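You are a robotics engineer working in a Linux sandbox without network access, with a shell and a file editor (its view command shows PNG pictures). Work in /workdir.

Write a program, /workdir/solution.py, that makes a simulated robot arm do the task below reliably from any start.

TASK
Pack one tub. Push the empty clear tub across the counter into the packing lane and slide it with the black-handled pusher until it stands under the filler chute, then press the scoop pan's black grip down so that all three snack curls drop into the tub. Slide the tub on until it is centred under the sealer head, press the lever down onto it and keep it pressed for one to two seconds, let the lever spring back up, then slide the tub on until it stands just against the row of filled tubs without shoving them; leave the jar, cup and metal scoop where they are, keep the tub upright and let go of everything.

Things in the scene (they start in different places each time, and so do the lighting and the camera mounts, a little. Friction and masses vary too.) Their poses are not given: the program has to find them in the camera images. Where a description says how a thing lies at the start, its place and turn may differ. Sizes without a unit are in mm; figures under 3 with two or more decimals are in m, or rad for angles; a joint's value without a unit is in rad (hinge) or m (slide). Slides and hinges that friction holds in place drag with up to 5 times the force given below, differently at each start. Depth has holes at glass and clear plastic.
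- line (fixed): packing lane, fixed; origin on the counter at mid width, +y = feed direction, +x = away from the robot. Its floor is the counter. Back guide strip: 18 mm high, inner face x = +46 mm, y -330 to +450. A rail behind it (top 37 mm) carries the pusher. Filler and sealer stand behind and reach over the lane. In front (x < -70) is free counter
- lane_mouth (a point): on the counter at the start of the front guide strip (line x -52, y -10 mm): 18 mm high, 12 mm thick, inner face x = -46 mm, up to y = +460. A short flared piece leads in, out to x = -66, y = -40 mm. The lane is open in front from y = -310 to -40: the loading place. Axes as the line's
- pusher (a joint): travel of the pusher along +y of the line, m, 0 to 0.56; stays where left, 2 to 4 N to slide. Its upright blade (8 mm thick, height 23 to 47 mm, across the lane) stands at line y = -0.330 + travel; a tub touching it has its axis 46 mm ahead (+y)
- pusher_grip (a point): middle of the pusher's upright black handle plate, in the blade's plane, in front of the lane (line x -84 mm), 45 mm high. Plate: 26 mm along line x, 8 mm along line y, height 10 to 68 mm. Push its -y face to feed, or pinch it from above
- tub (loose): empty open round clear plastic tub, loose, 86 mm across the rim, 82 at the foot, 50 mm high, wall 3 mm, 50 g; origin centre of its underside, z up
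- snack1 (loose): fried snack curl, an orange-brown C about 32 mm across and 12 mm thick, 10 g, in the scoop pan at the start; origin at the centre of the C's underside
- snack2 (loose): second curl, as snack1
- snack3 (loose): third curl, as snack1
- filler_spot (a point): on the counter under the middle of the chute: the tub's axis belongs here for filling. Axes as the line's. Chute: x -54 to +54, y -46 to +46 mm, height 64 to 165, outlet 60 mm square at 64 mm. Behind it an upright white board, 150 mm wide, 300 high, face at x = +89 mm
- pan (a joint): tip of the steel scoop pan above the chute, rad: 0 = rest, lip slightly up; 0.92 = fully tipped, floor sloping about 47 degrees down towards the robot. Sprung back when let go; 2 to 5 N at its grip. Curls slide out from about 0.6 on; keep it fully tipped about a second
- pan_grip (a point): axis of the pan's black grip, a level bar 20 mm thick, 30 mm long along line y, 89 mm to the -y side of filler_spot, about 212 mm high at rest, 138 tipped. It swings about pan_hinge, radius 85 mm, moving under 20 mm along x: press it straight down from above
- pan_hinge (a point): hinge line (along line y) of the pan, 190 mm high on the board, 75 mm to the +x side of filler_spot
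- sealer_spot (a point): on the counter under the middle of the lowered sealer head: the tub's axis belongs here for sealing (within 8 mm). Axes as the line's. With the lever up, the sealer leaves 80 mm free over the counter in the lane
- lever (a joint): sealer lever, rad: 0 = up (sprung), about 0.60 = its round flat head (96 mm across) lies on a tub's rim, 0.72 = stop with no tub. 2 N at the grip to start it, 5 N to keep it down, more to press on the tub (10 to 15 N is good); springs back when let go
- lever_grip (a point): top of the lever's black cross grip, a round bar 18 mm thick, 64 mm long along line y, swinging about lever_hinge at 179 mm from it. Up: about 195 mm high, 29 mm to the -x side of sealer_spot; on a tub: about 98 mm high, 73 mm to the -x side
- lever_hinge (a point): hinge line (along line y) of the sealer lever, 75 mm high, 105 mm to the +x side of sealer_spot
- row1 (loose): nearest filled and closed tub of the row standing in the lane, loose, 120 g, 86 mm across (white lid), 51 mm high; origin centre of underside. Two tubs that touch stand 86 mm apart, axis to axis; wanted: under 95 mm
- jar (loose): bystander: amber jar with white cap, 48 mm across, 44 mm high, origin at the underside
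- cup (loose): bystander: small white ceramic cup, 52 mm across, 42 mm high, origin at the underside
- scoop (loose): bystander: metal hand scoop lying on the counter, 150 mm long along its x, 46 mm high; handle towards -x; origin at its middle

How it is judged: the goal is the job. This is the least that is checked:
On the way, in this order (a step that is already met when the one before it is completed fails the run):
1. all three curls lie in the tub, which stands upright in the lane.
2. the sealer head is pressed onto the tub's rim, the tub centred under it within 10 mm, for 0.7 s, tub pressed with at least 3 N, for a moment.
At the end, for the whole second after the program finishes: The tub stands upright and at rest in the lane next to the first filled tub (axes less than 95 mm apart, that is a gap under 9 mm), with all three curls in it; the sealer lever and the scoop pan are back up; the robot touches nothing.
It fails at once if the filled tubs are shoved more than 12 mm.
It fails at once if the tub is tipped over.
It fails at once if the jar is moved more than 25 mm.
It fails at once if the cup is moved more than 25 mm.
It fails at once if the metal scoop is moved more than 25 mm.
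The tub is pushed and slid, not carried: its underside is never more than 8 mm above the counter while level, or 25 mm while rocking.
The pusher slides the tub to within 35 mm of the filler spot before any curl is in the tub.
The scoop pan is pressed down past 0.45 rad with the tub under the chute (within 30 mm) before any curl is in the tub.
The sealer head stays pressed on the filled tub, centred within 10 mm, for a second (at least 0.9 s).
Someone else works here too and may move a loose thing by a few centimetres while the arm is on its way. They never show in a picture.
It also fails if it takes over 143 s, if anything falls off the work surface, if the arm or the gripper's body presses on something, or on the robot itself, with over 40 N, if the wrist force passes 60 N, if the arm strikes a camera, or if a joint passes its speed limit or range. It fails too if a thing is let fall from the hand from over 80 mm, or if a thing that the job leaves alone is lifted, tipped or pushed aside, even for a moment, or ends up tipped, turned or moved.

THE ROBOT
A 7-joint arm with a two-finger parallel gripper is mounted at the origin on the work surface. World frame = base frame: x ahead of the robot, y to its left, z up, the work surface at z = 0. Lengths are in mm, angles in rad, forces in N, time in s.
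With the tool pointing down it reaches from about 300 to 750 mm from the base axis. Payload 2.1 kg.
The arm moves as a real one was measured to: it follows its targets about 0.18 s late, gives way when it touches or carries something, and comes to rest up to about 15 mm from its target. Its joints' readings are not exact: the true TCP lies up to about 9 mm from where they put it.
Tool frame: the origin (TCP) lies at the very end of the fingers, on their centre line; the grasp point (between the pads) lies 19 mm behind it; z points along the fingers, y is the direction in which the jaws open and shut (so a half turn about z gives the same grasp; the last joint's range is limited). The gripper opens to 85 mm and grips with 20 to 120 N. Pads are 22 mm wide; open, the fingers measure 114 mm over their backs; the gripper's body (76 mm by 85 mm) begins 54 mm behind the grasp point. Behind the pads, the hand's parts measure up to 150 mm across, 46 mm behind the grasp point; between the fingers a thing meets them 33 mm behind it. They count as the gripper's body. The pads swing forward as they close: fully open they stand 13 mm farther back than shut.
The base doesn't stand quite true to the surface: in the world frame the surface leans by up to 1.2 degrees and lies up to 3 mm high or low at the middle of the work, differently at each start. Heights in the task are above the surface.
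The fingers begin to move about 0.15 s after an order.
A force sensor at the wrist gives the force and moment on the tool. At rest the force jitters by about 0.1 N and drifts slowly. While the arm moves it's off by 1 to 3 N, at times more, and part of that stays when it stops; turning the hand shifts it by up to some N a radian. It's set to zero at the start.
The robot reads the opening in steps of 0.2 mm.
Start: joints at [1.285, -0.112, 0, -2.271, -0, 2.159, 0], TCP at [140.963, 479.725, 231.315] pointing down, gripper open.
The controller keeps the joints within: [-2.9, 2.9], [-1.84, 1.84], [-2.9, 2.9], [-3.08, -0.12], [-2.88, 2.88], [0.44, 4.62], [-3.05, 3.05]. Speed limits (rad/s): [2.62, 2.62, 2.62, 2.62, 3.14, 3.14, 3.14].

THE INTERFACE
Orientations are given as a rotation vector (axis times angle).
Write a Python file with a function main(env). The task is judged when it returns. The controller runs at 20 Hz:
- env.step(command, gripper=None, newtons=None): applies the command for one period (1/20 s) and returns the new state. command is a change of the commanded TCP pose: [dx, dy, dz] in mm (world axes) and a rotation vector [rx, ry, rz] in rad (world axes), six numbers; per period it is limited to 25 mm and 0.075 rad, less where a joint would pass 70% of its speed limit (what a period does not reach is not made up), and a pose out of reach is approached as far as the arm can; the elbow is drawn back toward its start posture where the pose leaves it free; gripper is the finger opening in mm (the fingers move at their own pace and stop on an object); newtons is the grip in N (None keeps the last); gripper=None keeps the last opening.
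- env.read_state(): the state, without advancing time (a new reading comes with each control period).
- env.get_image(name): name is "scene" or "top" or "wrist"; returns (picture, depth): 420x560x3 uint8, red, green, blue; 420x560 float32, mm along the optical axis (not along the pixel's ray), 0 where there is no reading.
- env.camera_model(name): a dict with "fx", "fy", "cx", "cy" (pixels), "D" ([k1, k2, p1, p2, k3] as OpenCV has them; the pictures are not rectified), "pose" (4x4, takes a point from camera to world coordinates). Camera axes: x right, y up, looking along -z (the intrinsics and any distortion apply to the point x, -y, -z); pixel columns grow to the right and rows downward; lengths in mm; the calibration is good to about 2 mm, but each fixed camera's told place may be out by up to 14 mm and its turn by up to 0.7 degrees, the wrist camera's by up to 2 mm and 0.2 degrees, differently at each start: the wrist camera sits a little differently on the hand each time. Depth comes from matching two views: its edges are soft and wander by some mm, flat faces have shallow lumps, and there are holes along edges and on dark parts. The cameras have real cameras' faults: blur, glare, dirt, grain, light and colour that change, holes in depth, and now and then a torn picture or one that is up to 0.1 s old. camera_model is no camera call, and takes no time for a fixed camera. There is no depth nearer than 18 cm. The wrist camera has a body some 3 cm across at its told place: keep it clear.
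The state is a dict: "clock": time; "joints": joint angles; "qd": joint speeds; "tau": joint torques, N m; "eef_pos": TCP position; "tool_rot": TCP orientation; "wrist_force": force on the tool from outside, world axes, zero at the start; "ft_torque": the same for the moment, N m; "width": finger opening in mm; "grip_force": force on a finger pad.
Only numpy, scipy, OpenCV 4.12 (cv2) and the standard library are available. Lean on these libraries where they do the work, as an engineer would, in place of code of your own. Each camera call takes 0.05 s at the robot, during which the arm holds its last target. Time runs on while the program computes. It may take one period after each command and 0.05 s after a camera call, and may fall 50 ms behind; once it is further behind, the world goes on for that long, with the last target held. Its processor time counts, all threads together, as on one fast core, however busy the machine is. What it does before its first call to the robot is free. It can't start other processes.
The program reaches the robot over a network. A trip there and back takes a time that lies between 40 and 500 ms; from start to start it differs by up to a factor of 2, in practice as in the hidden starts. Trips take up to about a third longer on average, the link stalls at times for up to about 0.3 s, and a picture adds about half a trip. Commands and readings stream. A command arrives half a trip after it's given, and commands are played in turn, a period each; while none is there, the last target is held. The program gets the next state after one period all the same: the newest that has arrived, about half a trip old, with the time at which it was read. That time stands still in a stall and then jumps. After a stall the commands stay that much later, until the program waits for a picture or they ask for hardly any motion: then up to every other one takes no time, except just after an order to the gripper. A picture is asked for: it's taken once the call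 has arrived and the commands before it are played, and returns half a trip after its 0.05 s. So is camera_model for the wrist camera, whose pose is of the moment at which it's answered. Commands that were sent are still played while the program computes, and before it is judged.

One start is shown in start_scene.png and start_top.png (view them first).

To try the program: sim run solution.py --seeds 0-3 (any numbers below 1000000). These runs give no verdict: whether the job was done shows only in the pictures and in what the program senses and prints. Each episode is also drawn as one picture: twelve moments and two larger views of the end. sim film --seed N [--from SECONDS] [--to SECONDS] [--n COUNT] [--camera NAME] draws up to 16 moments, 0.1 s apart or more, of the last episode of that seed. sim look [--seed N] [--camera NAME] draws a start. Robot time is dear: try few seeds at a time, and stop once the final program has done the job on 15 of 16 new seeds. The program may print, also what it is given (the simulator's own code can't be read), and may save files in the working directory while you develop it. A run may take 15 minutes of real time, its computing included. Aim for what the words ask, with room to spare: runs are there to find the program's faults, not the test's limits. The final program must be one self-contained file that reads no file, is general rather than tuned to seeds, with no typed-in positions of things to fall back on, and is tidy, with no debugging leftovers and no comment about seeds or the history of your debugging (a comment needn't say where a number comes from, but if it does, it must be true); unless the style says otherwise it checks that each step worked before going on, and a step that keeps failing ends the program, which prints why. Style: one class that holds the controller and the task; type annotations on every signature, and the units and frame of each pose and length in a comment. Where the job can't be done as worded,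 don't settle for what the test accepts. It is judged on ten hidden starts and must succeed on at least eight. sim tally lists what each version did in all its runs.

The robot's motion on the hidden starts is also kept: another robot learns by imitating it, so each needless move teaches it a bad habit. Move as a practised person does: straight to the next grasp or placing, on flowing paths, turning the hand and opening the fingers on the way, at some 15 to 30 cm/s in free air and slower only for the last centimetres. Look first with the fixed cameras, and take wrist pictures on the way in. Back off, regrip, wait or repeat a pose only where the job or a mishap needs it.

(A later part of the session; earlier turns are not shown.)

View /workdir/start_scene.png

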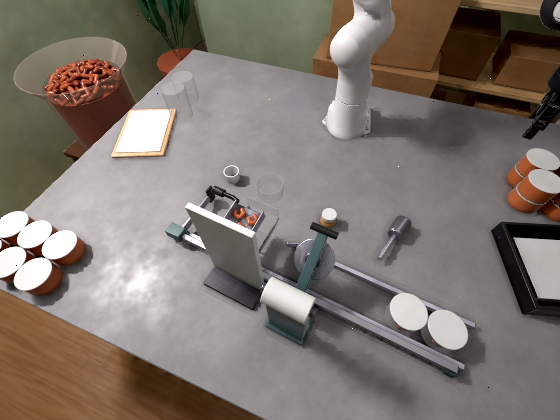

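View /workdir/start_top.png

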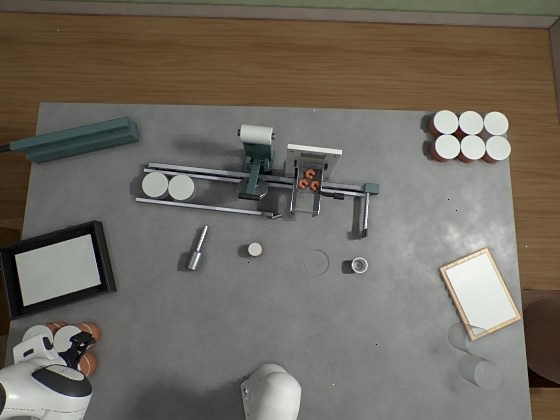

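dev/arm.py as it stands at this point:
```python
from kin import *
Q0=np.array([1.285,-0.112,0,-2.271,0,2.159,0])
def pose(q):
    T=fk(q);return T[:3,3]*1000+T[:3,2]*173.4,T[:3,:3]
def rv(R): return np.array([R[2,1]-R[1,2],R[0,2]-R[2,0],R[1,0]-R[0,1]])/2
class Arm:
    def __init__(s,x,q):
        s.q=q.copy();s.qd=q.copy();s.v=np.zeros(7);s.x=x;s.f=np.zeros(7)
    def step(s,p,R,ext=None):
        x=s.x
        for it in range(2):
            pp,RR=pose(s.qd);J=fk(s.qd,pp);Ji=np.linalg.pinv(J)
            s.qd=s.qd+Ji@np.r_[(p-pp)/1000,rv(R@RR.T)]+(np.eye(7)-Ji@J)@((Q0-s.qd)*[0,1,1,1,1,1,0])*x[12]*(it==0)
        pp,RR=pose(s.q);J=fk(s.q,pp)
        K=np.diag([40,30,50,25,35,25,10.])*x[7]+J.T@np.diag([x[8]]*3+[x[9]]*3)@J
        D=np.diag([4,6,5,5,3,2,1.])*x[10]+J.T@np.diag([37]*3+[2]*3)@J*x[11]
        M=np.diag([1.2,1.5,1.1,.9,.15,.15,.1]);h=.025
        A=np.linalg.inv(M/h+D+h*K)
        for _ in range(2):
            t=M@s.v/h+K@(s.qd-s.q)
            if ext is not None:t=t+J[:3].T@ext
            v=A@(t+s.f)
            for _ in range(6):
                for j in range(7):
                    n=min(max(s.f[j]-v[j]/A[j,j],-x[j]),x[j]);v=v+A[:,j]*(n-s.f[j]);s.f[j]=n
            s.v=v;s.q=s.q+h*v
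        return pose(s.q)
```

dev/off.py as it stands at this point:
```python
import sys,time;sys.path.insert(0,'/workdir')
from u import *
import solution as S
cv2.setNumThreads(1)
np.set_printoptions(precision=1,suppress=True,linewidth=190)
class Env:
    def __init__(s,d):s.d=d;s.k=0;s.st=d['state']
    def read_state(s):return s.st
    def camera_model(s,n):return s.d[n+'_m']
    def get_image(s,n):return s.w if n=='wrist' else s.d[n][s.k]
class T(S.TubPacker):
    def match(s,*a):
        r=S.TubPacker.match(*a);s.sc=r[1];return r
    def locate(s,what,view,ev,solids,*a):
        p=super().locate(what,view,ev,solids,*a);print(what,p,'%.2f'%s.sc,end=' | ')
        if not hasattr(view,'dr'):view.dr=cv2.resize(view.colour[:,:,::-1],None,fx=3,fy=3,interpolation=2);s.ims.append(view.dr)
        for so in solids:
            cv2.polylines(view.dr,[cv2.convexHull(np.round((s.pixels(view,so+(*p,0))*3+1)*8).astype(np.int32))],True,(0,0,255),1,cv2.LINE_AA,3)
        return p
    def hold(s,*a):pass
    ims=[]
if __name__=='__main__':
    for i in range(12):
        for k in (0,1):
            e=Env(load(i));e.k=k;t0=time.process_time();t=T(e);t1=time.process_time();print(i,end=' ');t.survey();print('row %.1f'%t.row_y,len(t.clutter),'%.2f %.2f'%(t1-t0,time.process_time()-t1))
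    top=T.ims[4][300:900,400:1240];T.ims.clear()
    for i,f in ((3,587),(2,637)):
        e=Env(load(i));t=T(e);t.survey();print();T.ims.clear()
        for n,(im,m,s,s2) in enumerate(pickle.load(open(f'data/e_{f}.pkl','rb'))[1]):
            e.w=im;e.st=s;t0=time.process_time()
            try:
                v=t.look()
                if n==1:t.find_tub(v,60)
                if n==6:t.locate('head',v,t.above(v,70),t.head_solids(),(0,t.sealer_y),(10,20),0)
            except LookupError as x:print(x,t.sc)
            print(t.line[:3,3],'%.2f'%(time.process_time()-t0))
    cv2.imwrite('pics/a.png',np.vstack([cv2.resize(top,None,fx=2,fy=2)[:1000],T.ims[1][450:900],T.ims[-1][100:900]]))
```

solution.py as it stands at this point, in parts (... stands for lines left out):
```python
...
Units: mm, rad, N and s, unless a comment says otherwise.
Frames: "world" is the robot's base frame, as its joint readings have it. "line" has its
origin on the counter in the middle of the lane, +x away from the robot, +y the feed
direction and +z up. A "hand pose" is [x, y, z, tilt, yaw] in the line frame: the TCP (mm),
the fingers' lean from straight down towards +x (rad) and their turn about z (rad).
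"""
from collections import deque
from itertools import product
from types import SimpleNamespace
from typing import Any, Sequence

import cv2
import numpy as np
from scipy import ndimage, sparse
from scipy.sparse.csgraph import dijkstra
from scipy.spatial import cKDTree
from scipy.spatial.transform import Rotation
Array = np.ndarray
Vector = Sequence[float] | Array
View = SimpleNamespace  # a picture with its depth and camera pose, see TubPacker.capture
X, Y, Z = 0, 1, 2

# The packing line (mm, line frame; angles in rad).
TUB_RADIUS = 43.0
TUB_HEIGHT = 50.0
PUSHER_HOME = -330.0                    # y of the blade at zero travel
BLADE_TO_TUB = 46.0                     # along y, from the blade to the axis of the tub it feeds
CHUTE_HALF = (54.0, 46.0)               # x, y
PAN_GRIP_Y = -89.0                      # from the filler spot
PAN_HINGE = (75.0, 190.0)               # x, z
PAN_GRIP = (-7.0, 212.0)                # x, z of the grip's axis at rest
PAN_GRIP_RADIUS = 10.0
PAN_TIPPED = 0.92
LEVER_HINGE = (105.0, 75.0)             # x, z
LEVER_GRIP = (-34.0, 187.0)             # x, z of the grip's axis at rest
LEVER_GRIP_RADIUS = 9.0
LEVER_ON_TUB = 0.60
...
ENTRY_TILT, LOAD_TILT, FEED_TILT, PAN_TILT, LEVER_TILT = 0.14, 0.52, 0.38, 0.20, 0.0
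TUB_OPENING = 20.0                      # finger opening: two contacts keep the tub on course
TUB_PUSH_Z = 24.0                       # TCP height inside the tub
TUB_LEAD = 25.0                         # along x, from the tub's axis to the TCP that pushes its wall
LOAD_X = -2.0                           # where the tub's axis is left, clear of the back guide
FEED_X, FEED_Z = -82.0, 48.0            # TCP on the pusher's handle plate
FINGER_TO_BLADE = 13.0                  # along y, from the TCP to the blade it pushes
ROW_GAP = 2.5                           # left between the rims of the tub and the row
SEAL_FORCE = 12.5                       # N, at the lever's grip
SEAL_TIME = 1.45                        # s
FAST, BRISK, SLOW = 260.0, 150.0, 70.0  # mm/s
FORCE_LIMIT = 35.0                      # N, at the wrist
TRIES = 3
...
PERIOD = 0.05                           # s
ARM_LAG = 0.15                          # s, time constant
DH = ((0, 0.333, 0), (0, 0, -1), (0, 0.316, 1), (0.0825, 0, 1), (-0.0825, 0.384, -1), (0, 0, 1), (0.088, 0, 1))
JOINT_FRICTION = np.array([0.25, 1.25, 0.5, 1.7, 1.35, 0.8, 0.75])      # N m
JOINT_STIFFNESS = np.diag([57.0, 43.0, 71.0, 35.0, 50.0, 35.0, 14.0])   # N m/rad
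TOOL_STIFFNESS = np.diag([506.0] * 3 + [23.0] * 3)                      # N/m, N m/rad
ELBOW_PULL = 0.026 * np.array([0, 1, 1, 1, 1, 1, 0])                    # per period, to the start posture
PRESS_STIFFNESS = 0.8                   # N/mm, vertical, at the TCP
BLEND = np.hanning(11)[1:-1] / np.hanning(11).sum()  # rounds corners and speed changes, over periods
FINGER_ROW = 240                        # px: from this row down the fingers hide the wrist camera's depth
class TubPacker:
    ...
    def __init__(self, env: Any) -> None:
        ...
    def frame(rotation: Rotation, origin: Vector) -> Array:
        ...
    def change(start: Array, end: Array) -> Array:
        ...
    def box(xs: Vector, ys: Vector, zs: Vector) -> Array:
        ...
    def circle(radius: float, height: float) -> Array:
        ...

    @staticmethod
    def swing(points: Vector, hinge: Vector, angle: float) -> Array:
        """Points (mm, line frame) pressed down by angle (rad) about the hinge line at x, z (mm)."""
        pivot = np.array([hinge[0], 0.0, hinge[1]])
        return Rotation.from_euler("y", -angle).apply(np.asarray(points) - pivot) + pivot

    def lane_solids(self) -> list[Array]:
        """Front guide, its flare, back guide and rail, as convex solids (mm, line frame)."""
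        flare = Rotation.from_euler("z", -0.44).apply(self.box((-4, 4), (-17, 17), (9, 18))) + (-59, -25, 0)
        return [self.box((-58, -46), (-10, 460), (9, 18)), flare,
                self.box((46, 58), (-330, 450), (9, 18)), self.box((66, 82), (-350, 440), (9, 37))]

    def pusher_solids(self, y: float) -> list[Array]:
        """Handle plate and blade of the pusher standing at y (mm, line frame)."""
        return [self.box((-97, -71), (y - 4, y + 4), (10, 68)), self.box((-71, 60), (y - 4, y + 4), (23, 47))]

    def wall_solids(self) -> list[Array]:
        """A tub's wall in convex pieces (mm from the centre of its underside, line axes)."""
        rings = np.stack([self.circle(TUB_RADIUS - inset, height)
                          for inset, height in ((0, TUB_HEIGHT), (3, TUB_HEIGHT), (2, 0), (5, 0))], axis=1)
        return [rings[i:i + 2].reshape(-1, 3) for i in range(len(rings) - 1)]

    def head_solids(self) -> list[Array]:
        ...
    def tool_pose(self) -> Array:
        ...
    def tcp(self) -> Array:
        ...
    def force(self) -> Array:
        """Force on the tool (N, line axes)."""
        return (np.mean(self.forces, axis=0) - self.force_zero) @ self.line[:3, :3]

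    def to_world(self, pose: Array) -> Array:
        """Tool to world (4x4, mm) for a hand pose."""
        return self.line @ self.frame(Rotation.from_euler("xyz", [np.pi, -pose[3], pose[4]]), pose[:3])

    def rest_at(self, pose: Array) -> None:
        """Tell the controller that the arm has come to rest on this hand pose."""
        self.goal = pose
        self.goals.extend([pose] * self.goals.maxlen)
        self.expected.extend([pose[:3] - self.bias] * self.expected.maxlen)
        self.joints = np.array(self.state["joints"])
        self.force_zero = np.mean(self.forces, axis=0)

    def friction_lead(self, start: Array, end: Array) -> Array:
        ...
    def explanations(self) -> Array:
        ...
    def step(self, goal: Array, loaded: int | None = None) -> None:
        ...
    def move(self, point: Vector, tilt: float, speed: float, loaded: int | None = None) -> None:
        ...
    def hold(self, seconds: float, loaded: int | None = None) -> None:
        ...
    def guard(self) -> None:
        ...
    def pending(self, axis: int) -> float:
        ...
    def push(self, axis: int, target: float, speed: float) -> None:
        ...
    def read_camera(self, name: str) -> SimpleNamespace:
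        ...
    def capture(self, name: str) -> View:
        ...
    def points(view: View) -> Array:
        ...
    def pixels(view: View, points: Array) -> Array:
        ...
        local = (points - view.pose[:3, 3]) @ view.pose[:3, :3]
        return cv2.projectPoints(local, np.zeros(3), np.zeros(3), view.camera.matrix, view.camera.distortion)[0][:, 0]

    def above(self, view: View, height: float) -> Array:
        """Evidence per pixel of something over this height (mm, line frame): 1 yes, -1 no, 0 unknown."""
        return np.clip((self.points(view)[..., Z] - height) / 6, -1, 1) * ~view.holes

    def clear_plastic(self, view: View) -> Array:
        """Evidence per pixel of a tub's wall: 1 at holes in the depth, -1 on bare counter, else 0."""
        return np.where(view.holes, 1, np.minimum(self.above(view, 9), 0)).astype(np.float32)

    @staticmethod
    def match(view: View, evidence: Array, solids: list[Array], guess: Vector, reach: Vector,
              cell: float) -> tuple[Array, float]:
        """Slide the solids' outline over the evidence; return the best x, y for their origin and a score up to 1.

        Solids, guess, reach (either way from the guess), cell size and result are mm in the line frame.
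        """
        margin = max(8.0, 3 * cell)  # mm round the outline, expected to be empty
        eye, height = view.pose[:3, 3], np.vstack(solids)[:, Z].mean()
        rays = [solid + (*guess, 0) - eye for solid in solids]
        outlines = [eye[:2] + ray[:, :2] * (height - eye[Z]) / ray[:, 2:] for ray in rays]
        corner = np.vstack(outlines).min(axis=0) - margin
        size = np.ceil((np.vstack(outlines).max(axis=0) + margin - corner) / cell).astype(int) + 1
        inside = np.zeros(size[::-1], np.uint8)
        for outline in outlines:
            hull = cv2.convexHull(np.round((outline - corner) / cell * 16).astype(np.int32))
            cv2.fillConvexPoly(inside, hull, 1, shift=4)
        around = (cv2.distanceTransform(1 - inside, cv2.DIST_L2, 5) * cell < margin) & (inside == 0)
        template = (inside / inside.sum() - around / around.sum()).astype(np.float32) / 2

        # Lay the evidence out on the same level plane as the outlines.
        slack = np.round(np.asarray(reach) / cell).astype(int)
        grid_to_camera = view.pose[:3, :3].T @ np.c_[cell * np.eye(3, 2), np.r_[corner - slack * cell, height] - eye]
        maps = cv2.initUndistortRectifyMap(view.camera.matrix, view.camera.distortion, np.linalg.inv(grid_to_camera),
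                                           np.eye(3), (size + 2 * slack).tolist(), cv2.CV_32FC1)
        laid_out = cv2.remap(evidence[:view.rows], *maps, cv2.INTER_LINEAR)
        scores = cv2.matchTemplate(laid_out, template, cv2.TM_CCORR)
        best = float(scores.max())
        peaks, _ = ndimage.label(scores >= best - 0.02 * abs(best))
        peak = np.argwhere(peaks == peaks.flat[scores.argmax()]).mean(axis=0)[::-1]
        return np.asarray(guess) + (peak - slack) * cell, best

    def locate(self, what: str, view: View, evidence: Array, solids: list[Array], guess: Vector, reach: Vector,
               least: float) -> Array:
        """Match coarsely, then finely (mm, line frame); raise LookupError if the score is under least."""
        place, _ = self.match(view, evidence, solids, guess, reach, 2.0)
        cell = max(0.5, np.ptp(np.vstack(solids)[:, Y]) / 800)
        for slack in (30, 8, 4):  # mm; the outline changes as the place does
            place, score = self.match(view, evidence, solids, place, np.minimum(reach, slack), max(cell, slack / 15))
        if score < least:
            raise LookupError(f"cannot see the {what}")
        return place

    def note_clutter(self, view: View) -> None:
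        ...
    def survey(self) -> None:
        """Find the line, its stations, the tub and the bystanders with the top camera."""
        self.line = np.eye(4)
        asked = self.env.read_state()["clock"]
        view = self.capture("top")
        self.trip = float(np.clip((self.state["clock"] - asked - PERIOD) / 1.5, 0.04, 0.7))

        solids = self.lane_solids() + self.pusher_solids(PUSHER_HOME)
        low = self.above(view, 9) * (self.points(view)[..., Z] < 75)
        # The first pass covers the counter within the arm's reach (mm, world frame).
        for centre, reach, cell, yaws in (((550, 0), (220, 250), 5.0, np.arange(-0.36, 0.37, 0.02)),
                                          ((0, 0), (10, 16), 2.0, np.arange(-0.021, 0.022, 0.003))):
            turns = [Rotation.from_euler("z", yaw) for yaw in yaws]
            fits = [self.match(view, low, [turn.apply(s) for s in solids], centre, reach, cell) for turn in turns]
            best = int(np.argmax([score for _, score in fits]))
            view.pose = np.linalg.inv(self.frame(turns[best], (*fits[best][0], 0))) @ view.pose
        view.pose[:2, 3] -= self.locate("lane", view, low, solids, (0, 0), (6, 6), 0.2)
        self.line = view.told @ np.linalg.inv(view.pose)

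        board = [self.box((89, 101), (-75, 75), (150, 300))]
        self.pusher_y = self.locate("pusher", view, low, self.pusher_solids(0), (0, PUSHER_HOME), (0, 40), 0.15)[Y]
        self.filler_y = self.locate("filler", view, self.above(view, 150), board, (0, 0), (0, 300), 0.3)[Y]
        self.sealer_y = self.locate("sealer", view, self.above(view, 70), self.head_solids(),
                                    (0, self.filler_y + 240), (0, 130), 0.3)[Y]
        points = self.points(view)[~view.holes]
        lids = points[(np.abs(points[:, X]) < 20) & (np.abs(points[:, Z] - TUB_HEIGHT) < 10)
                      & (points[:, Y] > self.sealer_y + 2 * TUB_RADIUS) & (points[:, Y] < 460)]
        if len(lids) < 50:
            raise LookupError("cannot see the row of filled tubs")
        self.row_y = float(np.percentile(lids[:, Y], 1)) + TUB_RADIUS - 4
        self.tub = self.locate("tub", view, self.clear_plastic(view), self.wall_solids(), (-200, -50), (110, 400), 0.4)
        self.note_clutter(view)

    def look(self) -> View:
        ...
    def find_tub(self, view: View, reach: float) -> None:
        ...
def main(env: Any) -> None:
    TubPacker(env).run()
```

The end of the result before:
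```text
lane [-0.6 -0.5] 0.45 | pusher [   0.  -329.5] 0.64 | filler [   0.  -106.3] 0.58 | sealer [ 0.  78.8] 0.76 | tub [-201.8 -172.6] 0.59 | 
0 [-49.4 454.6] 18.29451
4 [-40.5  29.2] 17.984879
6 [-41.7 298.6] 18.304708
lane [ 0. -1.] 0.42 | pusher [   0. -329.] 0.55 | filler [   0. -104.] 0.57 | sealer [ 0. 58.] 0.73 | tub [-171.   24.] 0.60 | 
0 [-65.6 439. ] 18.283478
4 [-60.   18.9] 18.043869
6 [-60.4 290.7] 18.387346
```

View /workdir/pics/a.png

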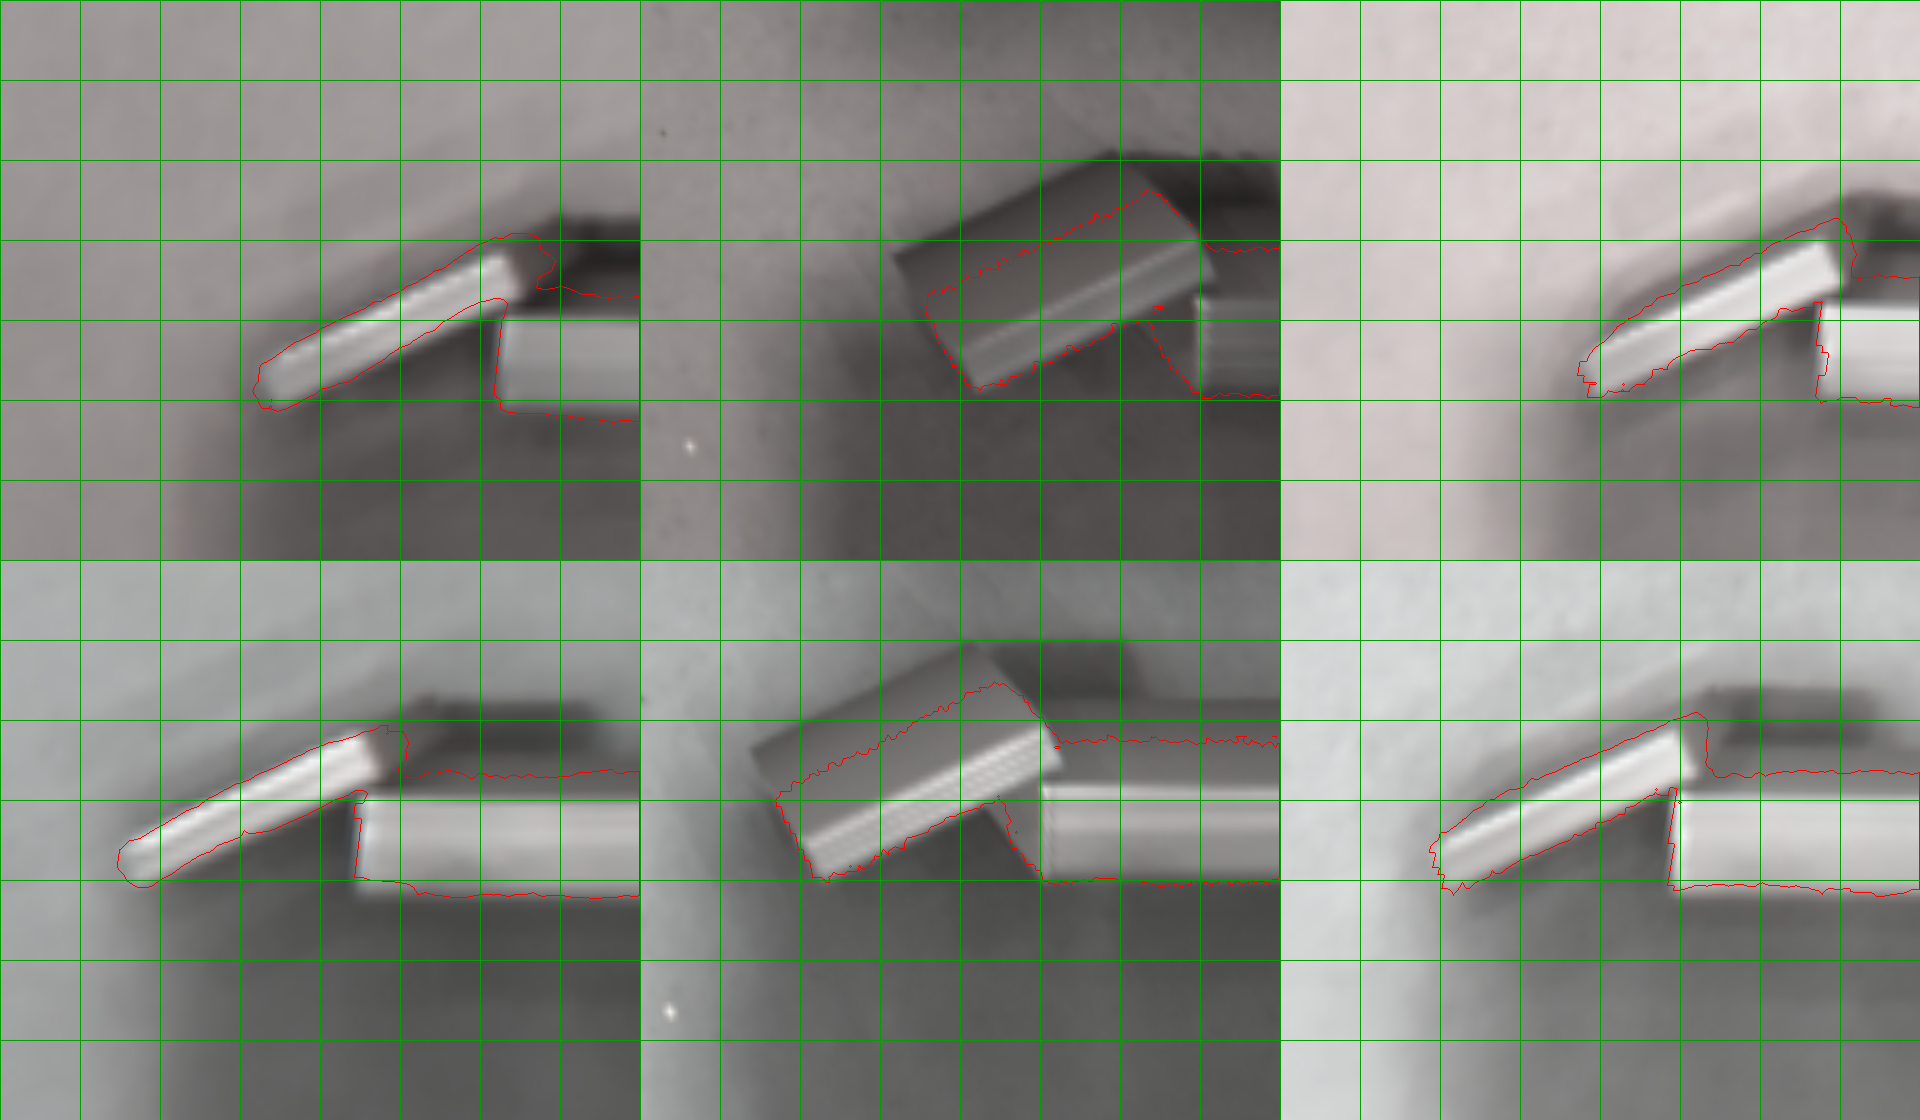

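```bash
cd /workdir; cat > dev/p1.py <<'E'
s=open('solution.py').read()
def rep(a,b):
    global s
    assert s.count(a)==1,(a,s.count(a)); s=s.replace(a,b)
def between(a,b,new):
    global s
    i=s.index(a);j=s.index(b,i);s=s[:i]+new+s[j:]
between('    def lane_solids','    def wall_solids','''    def guide_solids(self, end: float) -> list[Array]:
        """The front guide up to y = end and the slanted piece at its mouth, as convex solids (mm, line frame)."""
        slanted = Rotation.from_euler("z", 0.46).apply(self.box((-3, 3), (-16.5, 16.5), (9, 18))) + (-56, -24, 0)
        return [self.box((-58, -46), (-10, end), (9, 18)), slanted]

    def lane_solids(self) -> list[Array]:
        """Both guides and the rail (mm, line frame)."""
        return self.guide_solids(LANE_END) + [self.box((46, 58), (-330, 450), (9, 18)),
                                              self.box((66, 82), (-340, 430), (9, 37))]

    def pusher_solids(self, y: float) -> list[Array]:
        """Handle plate and blade of the pusher standing at y (mm, line frame)."""
        return [self.box((-97, -71), (y - 4, y + 4), (10, 68)), self.box((-71, 0), (y - 4, y + 4), (23, 47))]

''')
rep('PUSHER_HOME = -330.0 ','LANE_END = 460.0                        # y\nPUSHER_HOME = -330.0 ')
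rep('best - 0.02 * abs(best))','best - abs(best) / (cell * size.max()))  # within a millimetre\'s worth')
between('        place, _ = self.match(view, evidence, solids, guess, reach, 2.0)','        if score < least','''        place = guess
        finest = max(0.5, np.ptp(np.vstack(solids)[:, Y]) / 500)  # mm
        for slack, cell in ((np.inf, 2.0), (0.2 * max(reach) + 4, 1.0), (4, finest)):  # the outline changes with the place
            place, score = self.match(view, evidence, solids, place, np.minimum(reach, slack), cell)
''')
rep('''    def clear_plastic''','''    def low_parts(self, view: View) -> Array:
        """Evidence per pixel of guides, rail and pusher; unknown where a machine hides them."""
        return self.above(view, 7) * (self.points(view)[..., Z] < 75)

    def clear_plastic''')
rep('''        solids = self.lane_solids() + self.pusher_solids(PUSHER_HOME)
        low = self.above(view, 9) * (self.points(view)[..., Z] < 75)
''','''        solids, low = self.lane_solids(), self.low_parts(view)
''')
rep('view, low, solids, (0, 0), (6, 6), 0.2)','view, low, self.guide_solids(LANE_END), (0, 0), (6, 50), 0.25)')
between('    def look(','def main(','''    def look(self, landmark: list[Array] | None, reach: float = 15.0) -> View:
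        """Take a wrist picture as a move ends, and tie the joint readings to the line by a landmark in it.

        The landmark (mm, line frame) is looked for within reach (mm) of where the readings put it.
        """
        self.hold((len(BLEND) + 2) * PERIOD)
        view = self.capture("wrist")
        if landmark:
            low = self.low_parts(view)
            view.pose[:2, 3] -= self.locate("lane", view, low, landmark, (0, 0), (reach, reach), 0.25)
            points = self.points(view)[~view.holes]
            guide = points[np.all(np.abs(points - (-52, 230, 18)) < (14, 230, 2), axis=1), :2]
            if len(guide) > 300 and np.std(guide[:, Y]) > 25:  # enough of its top shows to give the turn
                across, along = cv2.fitLine(guide, cv2.DIST_L2, 0, 0.01, 0.001)[:2, 0]
                view.pose = self.frame(Rotation.from_euler("z", np.arctan(across / along)), (0, 0, 0)) @ view.pose
                view.pose[:2, 3] -= self.locate("lane", view, low, landmark, (0, 0), (6, 6), 0.25)
        hand = view.pose @ np.linalg.inv(self.mount)  # tool to line, mm
        goal = self.to_world(self.goal)
        turn = self.change(self.line, self.tool_pose() @ np.linalg.inv(hand))[3:]
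        axes = Rotation.from_rotvec(0.3 * turn) * Rotation.from_matrix(self.line[:3, :3])  # one picture's turn is rough
        self.line = self.frame(axes, self.state["eef_pos"] - axes.apply(hand[:3, 3]))
        self.rest_at(goal)
        return view

    def look_at_tub(self, landmark: list[Array] | None, reach: float = 15.0) -> View:
        """Look as above, and find the tub again: someone may have moved it."""
        view = self.look(landmark, reach)
        self.tub = self.locate("tub", view, self.clear_plastic(view), self.wall_solids(), self.tub, (60, 60), 0.15)
        return view

    @staticmethod
    def retry(action: Callable[..., Any], *arguments: Any) -> Any:
        """Repeat a look while its picture fails to show what it should."""
        for _ in range(TRIES - 1):
            with suppress(LookupError):
                return action(*arguments)
        return action(*arguments)

    def curl_areas(self, view: View) -> tuple[float, float]:
        """Orange area (mm^2) that shows inside the tub and elsewhere around the filler."""
        hue, saturation, value = cv2.split(cv2.cvtColor(cv2.blur(view.colour, (5, 5)), cv2.COLOR_RGB2HSV))
        orange = ((hue < 18) | (hue > 174)) & (saturation > max(80, np.median(saturation) + 45)) & (value > 45)
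        tub = np.vstack(self.wall_solids()) + (*self.tub, 0)
        filler = self.box((-80, 80), (self.filler_y - 60, self.filler_y + 60), (0, 170))
        masks = np.zeros((2, *orange.shape), np.uint8)
        for mask, solid in zip(masks, (tub, filler)):
            cv2.fillConvexPoly(mask, cv2.convexHull(self.pixels(view, solid).astype(np.int32)), 1)
        scale = ((np.r_[self.tub, 10] - view.pose[:3, 3]) @ view.pose[:3, Z] / view.camera.matrix[0, 0]) ** 2
        return scale * np.sum(orange & (masks[0] > 0)), scale * np.sum(orange & (masks[1] > masks[0]))

    # ---------------------------------------------------------------- task

    def approach(self) -> None:
        """Fly towards the tub and, on the way in, see it together with the lane's mouth."""
        self.rest_at(self.command)
        point = np.array([self.tub[X] + 25, np.clip(self.tub[Y] + 50, -140, 30), 250])  # mm, line frame
        self.move(point, ENTRY_TILT, FAST)
        self.note_clutter(self.retry(self.look_at_tub, self.guide_solids(40), 45.0))

    def plan_route(self, end: Vector) -> Array:
        """Smooth way for the tub's axis to end that keeps clear of everything (mm, line frame, x and y)."""
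        cell = 6.0  # mm
        grid = np.stack(np.mgrid[-360:12:cell, -450:220:cell], axis=-1)
        index = np.arange(grid[..., 0].size).reshape(grid.shape[:2])
        grid = grid.reshape(-1, 2)
        chute = CHUTE_HALF[Y] + 5
        edges = (((-58, -10), (-58, LANE_END)), ((-66, -10), (-50, -40)), ((-97, self.pusher_y), (60, self.pusher_y)),
                 ((-CHUTE_HALF[X], self.filler_y - chute), (-CHUTE_HALF[X], self.filler_y + chute)))
        obstacles = cKDTree(np.vstack([self.clutter[:, :2], *(np.linspace(a, b, 60) for a, b in edges)]))
        clearance = obstacles.query(grid, distance_upper_bound=120)[0] - TUB_RADIUS
        cost = 1 + (np.clip(38 - clearance, 0, None) / 12) ** 3
        offsets = [(0, 1), (1, 0), (1, 1), (1, -1), (1, 2), (2, 1), (1, -2), (2, -1)]
        tails = np.tile(index[:-2, 2:-2].ravel(), len(offsets))
        heads = np.concatenate([index[:-2, 2:-2].ravel() + i * index.shape[1] + j for i, j in offsets])
        weights = np.linalg.norm(grid[heads] - grid[tails], axis=1) * (cost[heads] + cost[tails])
        first, last = (int(np.linalg.norm(grid - place, axis=1).argmin()) for place in (self.tub, end))
        _, onward = dijkstra(sparse.csr_matrix((weights, (tails, heads)), shape=(len(grid),) * 2), directed=False,
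                             indices=last, return_predecessors=True)
        nodes = [first]
        while nodes[-1] != last:
            nodes.append(onward[nodes[-1]])
        route = ndimage.gaussian_filter1d(np.vstack([self.tub, grid[nodes[1:-1]], end]), 1.2, axis=0, mode="nearest")
        room = obstacles.query(route)[0] - TUB_RADIUS
        if room.min() < min(5.0, room[0] - 2):
            raise RuntimeError("there is no free way to push the tub into the lane")
        return route

    def follow(self, points: Array, tilts: Array, speed: float, loaded: int | None = None) -> None:
        """Run along TCP points (mm, line frame), each with its tilt (rad), at an even speed (mm/s)."""
        poses = np.vstack([self.goal, np.c_[points, tilts, np.zeros(len(points))]])
        along = np.r_[0, np.cumsum(np.linalg.norm(np.diff(poses[:, :3], axis=0), axis=1))]
        for distance in np.linspace(0, along[-1], max(1, round(along[-1] / speed / PERIOD)) + 1)[1:]:
            self.step(np.array([np.interp(distance, along, column) for column in poses.T]), loaded)
            self.guard()

    def reach_into_tub(self) -> None:
        """Lower the fingertips into the tub, after a last look from just above its rim."""
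        for _ in range(TRIES):
            self.move((self.tub[X] + 15, self.tub[Y], TUB_HEIGHT + 42), ENTRY_TILT, FAST)
            self.note_clutter(self.retry(self.look_at_tub, None))
            self.move((self.tub[X] + 3, self.tub[Y], TUB_HEIGHT + 18), ENTRY_TILT, BRISK)
            self.move((self.tub[X] + 5, self.tub[Y], TUB_PUSH_Z), ENTRY_TILT, SLOW)
            for _ in range(round(1.5 / PERIOD)):
                if self.tcp()[Z] < TUB_HEIGHT - 8:
                    return
                if self.force()[Z] > 7:
                    break
                self.hold(PERIOD)
        raise RuntimeError("the fingers keep landing on the tub's rim")

    def load(self) -> None:
        """Push the tub by the inside of its wall into the lane, between the pusher and the chute."""
        for _ in range(TRIES):
            y = (self.pusher_y + self.filler_y - CHUTE_HALF[Y]) / 2 - 4  # mm, line frame
            self.opening = TUB_OPENING
            self.reach_into_tub()
            route = self.plan_route((max(-70.0, min(self.tub[X], LOAD_X - 5)), y))
            tilts = np.interp(route[:, X], (-190, -90), (ENTRY_TILT, LOAD_TILT))
            tilts = ENTRY_TILT + (tilts - ENTRY_TILT) * np.minimum(1, np.linspace(0.1, 2, len(route)))
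            lead = np.interp(tilts, (ENTRY_TILT, LOAD_TILT), (5, 12))  # mm: keeps the leaning fingers mid-tub
            self.follow(np.c_[route[:, X] + lead, route[:, Y], np.full(len(route), TUB_PUSH_Z)], tilts, 120.0)
            self.move((self.goal[X] + 6, y, TUB_PUSH_Z), LOAD_TILT, 120.0)
            self.push(X, LOAD_X + TUB_LEAD, 100.0)
            self.tub = np.array([LOAD_X, y])

            self.move((LOAD_X + 8, y, TUB_PUSH_Z + 10), LOAD_TILT, BRISK)
            self.opening = 0.0
            self.move((LOAD_X - 12, y, TUB_HEIGHT + 42), LOAD_TILT, BRISK)
            self.move((FEED_X + 20, self.pusher_y - 20, 135), FEED_TILT, FAST)
            self.retry(self.look_at_tub, self.pusher_solids(self.pusher_y))
            if self.tub[X] > -10 and self.tub[Y] > self.pusher_y:
                return
        raise RuntimeError("the tub does not end up in the lane")

    def feed(self, y: float) -> None:
        """Come down behind the pusher's handle and slide the tub on until its axis is at y (mm, line frame)."""
        behind = self.pusher_y - FINGER_TO_BLADE - 14  # mm, line frame
        self.move((FEED_X, behind, 95), FEED_TILT, FAST)
        self.move((FEED_X, behind, FEED_Z), FEED_TILT, BRISK)
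        self.move((FEED_X, behind + 14, FEED_Z), FEED_TILT, SLOW)
        self.push(Y, y - self.finger_to_tub, BRISK)
        reached = self.tcp()[Y]
        self.tub[Y] = reached + self.finger_to_tub
        self.pusher_y = self.tub[Y] - BLADE_TO_TUB
        self.move((FEED_X, reached - 10, FEED_Z + 5), FEED_TILT, BRISK, Y)
        self.move((FEED_X, reached - 10, 90), FEED_TILT, FAST, Y)

    def bring(self, station: str, y: float, tolerance: float, point: Vector, tilt: float) -> View:
        """Feed the tub to y, within tolerance, and check it from a TCP point with tilt (mm, line frame; rad)."""
        for _ in range(TRIES):
            self.feed(y)
            self.move((FEED_X, (self.goal[Y] + point[Y]) / 2, point[Z] - 12), FEED_TILT, FAST, Y)
            self.move(point, tilt, FAST)
            thought = self.tub[Y]
            view = self.retry(self.look_at_tub, self.guide_solids(40))
            self.finger_to_tub += float(np.clip(self.tub[Y] - thought, -6, 6))
            if np.hypot(self.tub[X], self.tub[Y] - y) < tolerance:
                return view
            if self.tub[Y] > y - 2:
                break
            self.clear_machines()
        raise RuntimeError(f"the tub stands {self.tub[X]:.0f} mm across, {self.tub[Y] - y:.0f} mm along from the {station}")

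    def clear_machines(self) -> None:
        """Swing out to the front of the lane, from where the hand can go down to the pusher."""
        self.move((FEED_X - 5, (self.goal[Y] + self.pusher_y - 25) / 2, self.goal[Z] - 5), FEED_TILT, FAST)

    def arc(self, grip: Vector, hinge: Vector, radius: float, tilt: float, angle: float) -> Array:
        """TCP points (mm, line frame) of fingertips with tilt (rad) that swing a grip bar down by angle (rad)."""
        axis = np.array([self.swing(grip, hinge, part) for part in np.linspace(0, angle, 16)])
        return axis + radius * np.array([-np.sin(tilt), 0, np.cos(tilt)])

    def release(self, arc: Array, tilt: float) -> None:
        """Let a sprung grip ride back up its arc (mm, line frame) on the fingertips, and lift off it."""
        self.follow(np.vstack([arc[::-1], arc[0] + (0, 0, 25)]), np.full(len(arc) + 1, tilt), BRISK, Z)

    def fill(self) -> None:
        """Bring the tub under the chute and tip the pan until the curls have dropped."""
        grip = (PAN_GRIP[0], self.filler_y + PAN_GRIP_Y, PAN_GRIP[1])  # mm, line frame
        arc = self.arc(grip, PAN_HINGE, PAN_GRIP_RADIUS, PAN_TILT, PAN_TIPPED)
        self.bring("chute", self.filler_y, 11.0, arc[0] + (-4, 0, 28), PAN_TILT)
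        for _ in range(TRIES):
            self.move(arc[0] + (0, 0, 4), PAN_TILT, SLOW)
            self.follow(np.vstack([arc, arc[-1] - (0, 0, 8 / PRESS_STIFFNESS)]), np.full(len(arc) + 1, PAN_TILT), SLOW, Z)
            self.hold(0.7 + self.trip, Z)
            tipped = self.tcp()[Z] < arc[-1, Z] + 10
            inside, outside = self.curl_areas(self.capture("wrist"))
            self.release(arc, PAN_TILT)
            if tipped and inside > 100 and outside < 250:
                return
        raise RuntimeError("the curls do not all drop into the tub")

    def keep_pressed(self, height: float) -> float:
        """Hold the sealing force with the TCP near this height (mm, line frame); return for how long (s) it held."""
        since, pressed = None, 0.0
        for _ in range(round(4.0 / PERIOD)):
            force = self.force()[Z]
            if force > 8 and abs(self.tcp()[Z] - height) < 10:
                since = self.state["clock"] if since is None else since
                # The order to let go takes a trip and the arm's lag to show.
                pressed = self.state["clock"] - since + self.stale * PERIOD + self.trip + ARM_LAG
                if pressed > SEAL_TIME:
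                    break
            else:
                since, pressed = None, 0.0
            lacking = (SEAL_FORCE - force) / PRESS_STIFFNESS + self.pending(Z)  # mm
            settled = abs(self.pending(Z)) < 5
            self.step(self.goal - settled * np.clip(0.3 * lacking, -1, 1) * np.eye(5)[Z], Z)
            self.guard()
        return pressed

    def seal(self) -> None:
        """Bring the tub under the sealer head, press the lever onto it and let the lever up."""
        grip = (LEVER_GRIP[0], self.sealer_y, LEVER_GRIP[1])  # mm, line frame
        arc = self.arc(grip, LEVER_HINGE, LEVER_GRIP_RADIUS, LEVER_TILT, LEVER_ON_TUB)
        view = self.bring("sealer", self.sealer_y, 8.0, arc[0] + (0, 12, 42), LEVER_TILT)
        self.row_y = self.find_row(view)
        for _ in range(TRIES):
            self.move(arc[0] + (0, 0, 6), LEVER_TILT, BRISK)
            self.follow(arc, np.full(len(arc), LEVER_TILT), 100.0, Z)
            self.move(arc[-1] - (0, 0, SEAL_FORCE / PRESS_STIFFNESS), LEVER_TILT, SLOW, Z)
            pressed = self.keep_pressed(arc[-1, Z])
            self.release(arc, LEVER_TILT)
            if pressed > SEAL_TIME:
                return
        raise RuntimeError("the lever does not stay pressed on the tub")

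    def find_row(self, view: View) -> float:
        """The y (mm, line frame) of the first filled tub's axis."""
        evidence = np.where(view.holes, 1, self.above(view, 42)).astype(np.float32)
        return self.locate("row", view, evidence, [np.vstack(self.wall_solids())], (0, self.row_y), (0, 10), -1)[Y]

    def park(self) -> None:
        """Slide the tub up to the row, and check the finished job from above."""
        y = self.row_y - 2 * TUB_RADIUS - ROW_GAP  # mm, line frame
        view = self.bring("row", y, 8.0, (FEED_X + 10, 130, 240), FEED_TILT)

    def run(self) -> None:
        """Do the whole job."""
        self.retry(self.survey)
        self.approach()
        self.load()
        self.fill()
        self.clear_machines()
        self.seal()
        self.clear_machines()
        self.park()


''')
between('    def rest_at','        self.goals.extend','''    def rest_at(self, tool: Array) -> None:
        """Tell the controller that the arm has come to rest on this goal (tool to world, 4x4, mm)."""
        local = np.linalg.inv(self.line) @ tool
        _, pitch, yaw = Rotation.from_matrix(local[:3, :3]).as_euler("xyz")
        self.goal = pose = np.r_[local[:3, 3], -pitch, yaw]
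''')
rep('from itertools','from contextlib import suppress\nfrom itertools');rep('Any, Sequence','Any, Callable, Sequence')
rep('''    TubPacker(env).run()''','''    """Pack one tub, or say why not."""
    try:
        TubPacker(env).run()
    except (LookupError, RuntimeError) as reason:
        print(f"Stopped: {reason}.")
    else:
        print("The tub is filled, sealed and parked.")''')
open('solution.py','w').write(s)
E
python3 dev/p1.py; head -7 dev/p1.py > dev/ed.py
python3 - <<'E'
s=open('dev/off.py').read()
s=s.replace("v=t.look()","v=t.look({2:None,3:t.pusher_solids(t.pusher_y),5:None}.get(n,t.guide_solids(40)),45 if n==0 else 15)").replace("t.survey();print();T","t.survey();t.rest_at(t.command);print();T")
s=s.replace("if n==6:","if n in(1,7):t.locate('pusher',v,t.low_parts(v),t.pusher_solids(0),(0,-320),(10,20),0)\n                if n==6:t.find_row(v);")
open('dev/off.py','w').write(s)
E
export OMP_NUM_THREADS=1 OPENBLAS_NUM_THREADS=1; python3 dev/off.py | cut -c1-170
cat > dev/ctl.py <<'E'
from off import *
from arm import Arm,pose,Ro,Q0
from collections import deque
class E2(Env):
    def __init__(s,d,delay,f):
        super().__init__(d);x=np.array([0.296, 1.485, 0.625, 2.014, 1.628, 0.936, 0.907, 1.419, 506.174, 23.125, 1.553, 1.635, 0.026]);x[:7]*=f
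        s.a=Arm(x,Q0.copy());s.p,s.R=pose(Q0);s.q=deque([s.st]*delay);s.t=0
    def step(s,c,g,n):
        assert np.linalg.norm(c[:3])<25 and np.linalg.norm(c[3:])<.075,c
        s.p=s.p+c[:3];s.R=Ro.from_rotvec(c[3:]).as_matrix()@s.R;p,R=s.a.step(s.p,s.R);s.t+=.05
        s.q.append(dict(s.st,clock=s.t,eef_pos=p,tool_rot=Ro.from_matrix(R).as_rotvec(),joints=s.a.q));s.st=s.q.popleft();return s.st
F0=S.JOINT_FRICTION
for ff in (0,1):
    S.JOINT_FRICTION=F0*ff;e=E2(load(3),8,1);t=S.TubPacker(e);t.survey();t.trip=.4;t.rest_at(t.command);t0=time.process_time()
    for p,ti,v in (((-170,-130,250),.14,260),((-185,-170,92),.14,260),((-195,-170,24),.14,70),((20,-240,24),.5,120),((-60,-340,135),.38,200),((-82,-340,48),.38,150),((-82,-160,48),.38,150),((-82,-170,240),.38,250),((-10,-190,250),.2,200),((5,-190,150),.2,70)):
        t.move(p,ti,v);t.hold(.6);a=(e.q[-1]['eef_pos']-t.line[:3,3])@t.line[:3,:3]-p;t.hold(.4);print(ff,a,(e.q[-1]['eef_pos']-t.line[:3,3])@t.line[:3,:3]-p,t.bias)
    print((time.process_time()-t0)/e.t/20)
E
python3 dev/ctl.py
```

```text
0 lane [0. 1.] 0.55 | pusher [   0. -316.] 0.62 | filler [  0. -89.] 0.56 | sealer [ 0.  57.8] 0.74 | tub [-189.  -314.9] 0.70 | row 286.0 749 0.10 0.23
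0 lane [ 0. -1.] 0.59 | pusher [   0.  -317.5] 0.56 | filler [  0.  -89.2] 0.55 | sealer [ 0.  56.5] 0.69 | tub [-187.  -316.2] 0.71 | row 284.8 736 0.09 0.24
1 lane [1. 0.] 0.58 | pusher [   0. -315.] 0.56 | filler [  0.  -99.2] 0.57 | sealer [ 0.  63.5] 0.76 | tub [-203.8 -170.5] 0.56 | row 295.5 650 0.09 0.21
1 lane [1.  0.5] 0.59 | pusher [   0.  -312.2] 0.60 | filler [  0.  -97.5] 0.55 | sealer [ 0. 65.] 0.76 | tub [-203.8 -169.2] 0.63 | row 296.6 668 0.09 0.22
2 lane [0. 0.] 0.59 | pusher [   0.  -316.8] 0.57 | filler [  0.  -93.5] 0.59 | sealer [ 0.  69.2] 0.74 | tub [-171.8   36.6] 0.60 | row 302.6 691 0.09 0.21
2 lane [ 1.  -0.5] 0.59 | pusher [   0. -315.] 0.55 | filler [  0.  -90.2] 0.59 | sealer [ 0.  71.2] 0.68 | tub [-170.6   38.3] 0.57 | row 303.3 692 0.08 0.21
3 lane [0. 2.] 0.53 | pusher [   0.  -325.2] 0.63 | filler [   0.  -102.2] 0.60 | sealer [ 0. 83.] 0.76 | tub [-202.8 -168.8] 0.58 | row 289.9 690 0.09 0.21
3 lane [0. 1.] 0.56 | pusher [   0.  -325.5] 0.63 | filler [   0.  -103.2] 0.58 | sealer [ 0.  81.8] 0.73 | tub [-202.4 -169.2] 0.61 | row 292.0 686 0.09 0.22
4 lane [ 1.  -1.5] 0.58 | pusher [   0.  -323.5] 0.59 | filler [   0.  -103.2] 0.58 | sealer [ 0.  82.5] 0.70 | tub [-185.4 -308.1] 0.68 | row 289.5 650 0.09 0.20
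4 lane [ 1. -2.] 0.56 | pusher [   0. -323.] 0.60 | filler [   0.  -101.2] 0.58 | sealer [ 0.  83.8] 0.72 | tub [-185.2 -306.8] 0.68 | row 290.4 655 0.10 0.22
5 lane [ 1. -1.] 0.56 | pusher [   0.  -311.8] 0.64 | filler [   0.  -100.8] 0.54 | sealer [ 0.  63.8] 0.66 | tub [-194.2 -172.9] 0.63 | row 302.7 742 0.09 0.21
5 lane [ 2. -3.] 0.59 | pusher [   0.  -311.2] 0.63 | filler [   0.  -103.8] 0.55 | sealer [ 0. 64.] 0.69 | tub [-195.8 -172.2] 0.59 | row 301.8 700 0.09 0.22
6 lane [0. 1.] 0.59 | pusher [   0.  -323.8] 0.47 | filler [  0.  -99.5] 0.54 | sealer [ 0.  57.2] 0.74 | tub [-194.2 -176.2] 0.60 | row 288.7 724 0.09 0.23
6 lane [1. 0.] 0.58 | pusher [   0. -323.] 0.54 | filler [  0. -97.] 0.56 | sealer [ 0.  58.8] 0.74 | tub [-194.8 -174.2] 0.59 | row 290.7 719 0.09 0.22
7 lane [-1.  -1.5] 0.54 | pusher [   0.  -314.5] 0.52 | filler [  0. -86.] 0.57 | sealer [ 0.  60.2] 0.73 | tub [-199.8 -177.8] 0.65 | row 291.6 668 0.09 0.22
7 lane [ 0. -1.] 0.58 | pusher [   0.  -313.5] 0.57 | filler [  0. -88.] 0.58 | sealer [ 0.  58.8] 0.72 | tub [-200.6 -179.4] 0.65 | row 289.9 675 0.09 0.19
8 lane [ 1. 30.] 0.55 | pusher [   0. -323.] 0.56 | filler [   0.  -105.2] 0.51 | sealer [ 0. 58.] 0.70 | tub [-182.8 -308.6] 0.69 | row 279.0 719 0.08 0.21
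8 lane [0.  8.5] 0.57 | pusher [   0.  -322.5] 0.57 | filler [   0.  -104.8] 0.53 | sealer [ 0.  57.2] 0.63 | tub [-184.2 -308.6] 0.69 | row 281.2 734 0.09 0.22
9 lane [ 1.  -2.5] 0.57 | pusher [   0. -319.] 0.58 | filler [  0.  -85.8] 0.54 | sealer [ 0.  78.5] 0.72 | tub [-189.4 -308.5] 0.68 | row 302.3 681 0.08 0.22
9 lane [ 1. -2.] 0.57 | pusher [   0.  -318.8] 0.60 | filler [  0.  -86.5] 0.54 | sealer [ 0.  77.8] 0.72 | tub [-190.6 -308.5] 0.66 | row 300.2 653 0.09 0.19
10 lane [ 2.  -2.5] 0.59 | pusher [   0.  -328.2] 0.57 | filler [   0.  -110.2] 0.58 | sealer [ 0.  80.5] 0.71 | tub [-204.5 -174.8] 0.64 | row 284.6 684 0.08 0.21
10 lane [ 0. -3.] 0.58 | pusher [   0. -329.] 0.59 | filler [   0. -111.] 0.58 | sealer [ 0.  80.2] 0.65 | tub [-204.2 -175.2] 0.61 | row 285.5 698 0.08 0.19
11 lane [ 1. -1.] 0.54 | pusher [   0.  -311.5] 0.57 | filler [  0.  -84.8] 0.52 | sealer [ 0. 62.] 0.67 | tub [-179.5   37.5] 0.60 | row 291.7 688 0.09 0.21
11 lane [ 1. -2.] 0.54 | pusher [   0.  -310.5] 0.50 | filler [  0. -83.] 0.56 | sealer [ 0.  62.5] 0.69 | tub [-179.5   38.1] 0.62 | row 291.9 629 0.10 0.25
lane [0. 2.] 0.53 | pusher [   0.  -325.2] 0.63 | filler [   0.  -102.2] 0.60 | sealer [ 0. 83.] 0.76 | tub [-202.8 -168.8] 0.58 | 
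lane [ 6.8 -4.1] 0.79 | lane [ 0.2 -0.4] 0.80 | [597.6  -2.    6.3] 0.04
lane [-3.3 -6.1] 0.47 | lane [ 0.  -0.2] 0.47 | 
0 [-9.9  1.8 -0.1] [-6.2  2.9 -0.1] [-2.4 -1.5  0.3]
0 [3.7 0.8 2.6] [ 3.2 -1.1  3.2] [-1.2  0.7 -0.3]
0 [-1.5  0.3  1.7] [-1.4  0.2  1.6] [0.6 1.2 1.9]
0 [-7.7  1.5 -4.4] [-6.3 -0.5 -3.5] [0.4 0.7 5.6]
0 [ 8.4  1.5 -6.3] [ 6.1  2.5 -6.2] [ 0.6 -7.6  1.5]
0 [-1.9  3.1  6.7] [-1.9  2.9  6.5] [ 0.7 -1.7 -2.5]
0 [-0.4 -3.9 -1.3] [-1.5 -3.6 -0.2] [ 6.6  0.2 -4.6]
0 [-9.8  2.7 -1.1] [-9.2  3.   1.3] [ 2.6 -1.9 -4.2]
0 [-3.4  1.1 -1.2] [-3.  -0.9 -3.5] [-1.5  1.9  2.4]
0 [ 0.8 -0.7  4.3] [ 0.8 -0.6  4.1] [-3.6  0.4 -0.5]
0.0028852083130840893
1 [-2.6 -0.3 -1.1] [-0.5 -0.4 -0.4] [-1.2 -0.7 -0.1]
1 [-1.7  2.2 -1.5] [-2.1  0.2 -0.8] [-1.1  1.1 -1.5]
1 [ 1.5 -1.7  2. ] [ 1.7 -1.1  1.7] [-1.7  0.2 -2.2]
1 [-0.7 -0.5 -4.5] [ 1.2 -2.2 -3.2] [-0.6  0.1  1.3]
1 [-0.1  2.9  0.3] [-1.   1.6  0.1] [ 1.7 -2.9 -0.3]
1 [-1.5  1.8  0.5] [-1.8  1.5  0.4] [-0.7 -0.  -0.3]
1 [-2.7 -1.6  1.4] [-2.8 -0.9  1.7] [ 2.1  0.4 -1.5]
1 [-3.7  0.8 -0.4] [-3.4  1.   1.4] [ 0.1 -0.1 -0.6]
1 [ 1.7 -1.2 -3.9] [ 2.1 -3.2 -5.6] [-0.8  2.2  3.1]
1 [-0.8  0.3  0.9] [-0.9  0.3  0.6] [-0.5 -0.7 -1.3]
0.002863248067756987
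Traceback (most recent call last):
  File "/workdir/dev/off.py", line 33, in <module>
    if n==1:t.find_tub(v,60)
            ^^^^^^^^^^
AttributeError: 'T' object has no attribute 'find_tub'. Did you mean: 'find_row'?
```

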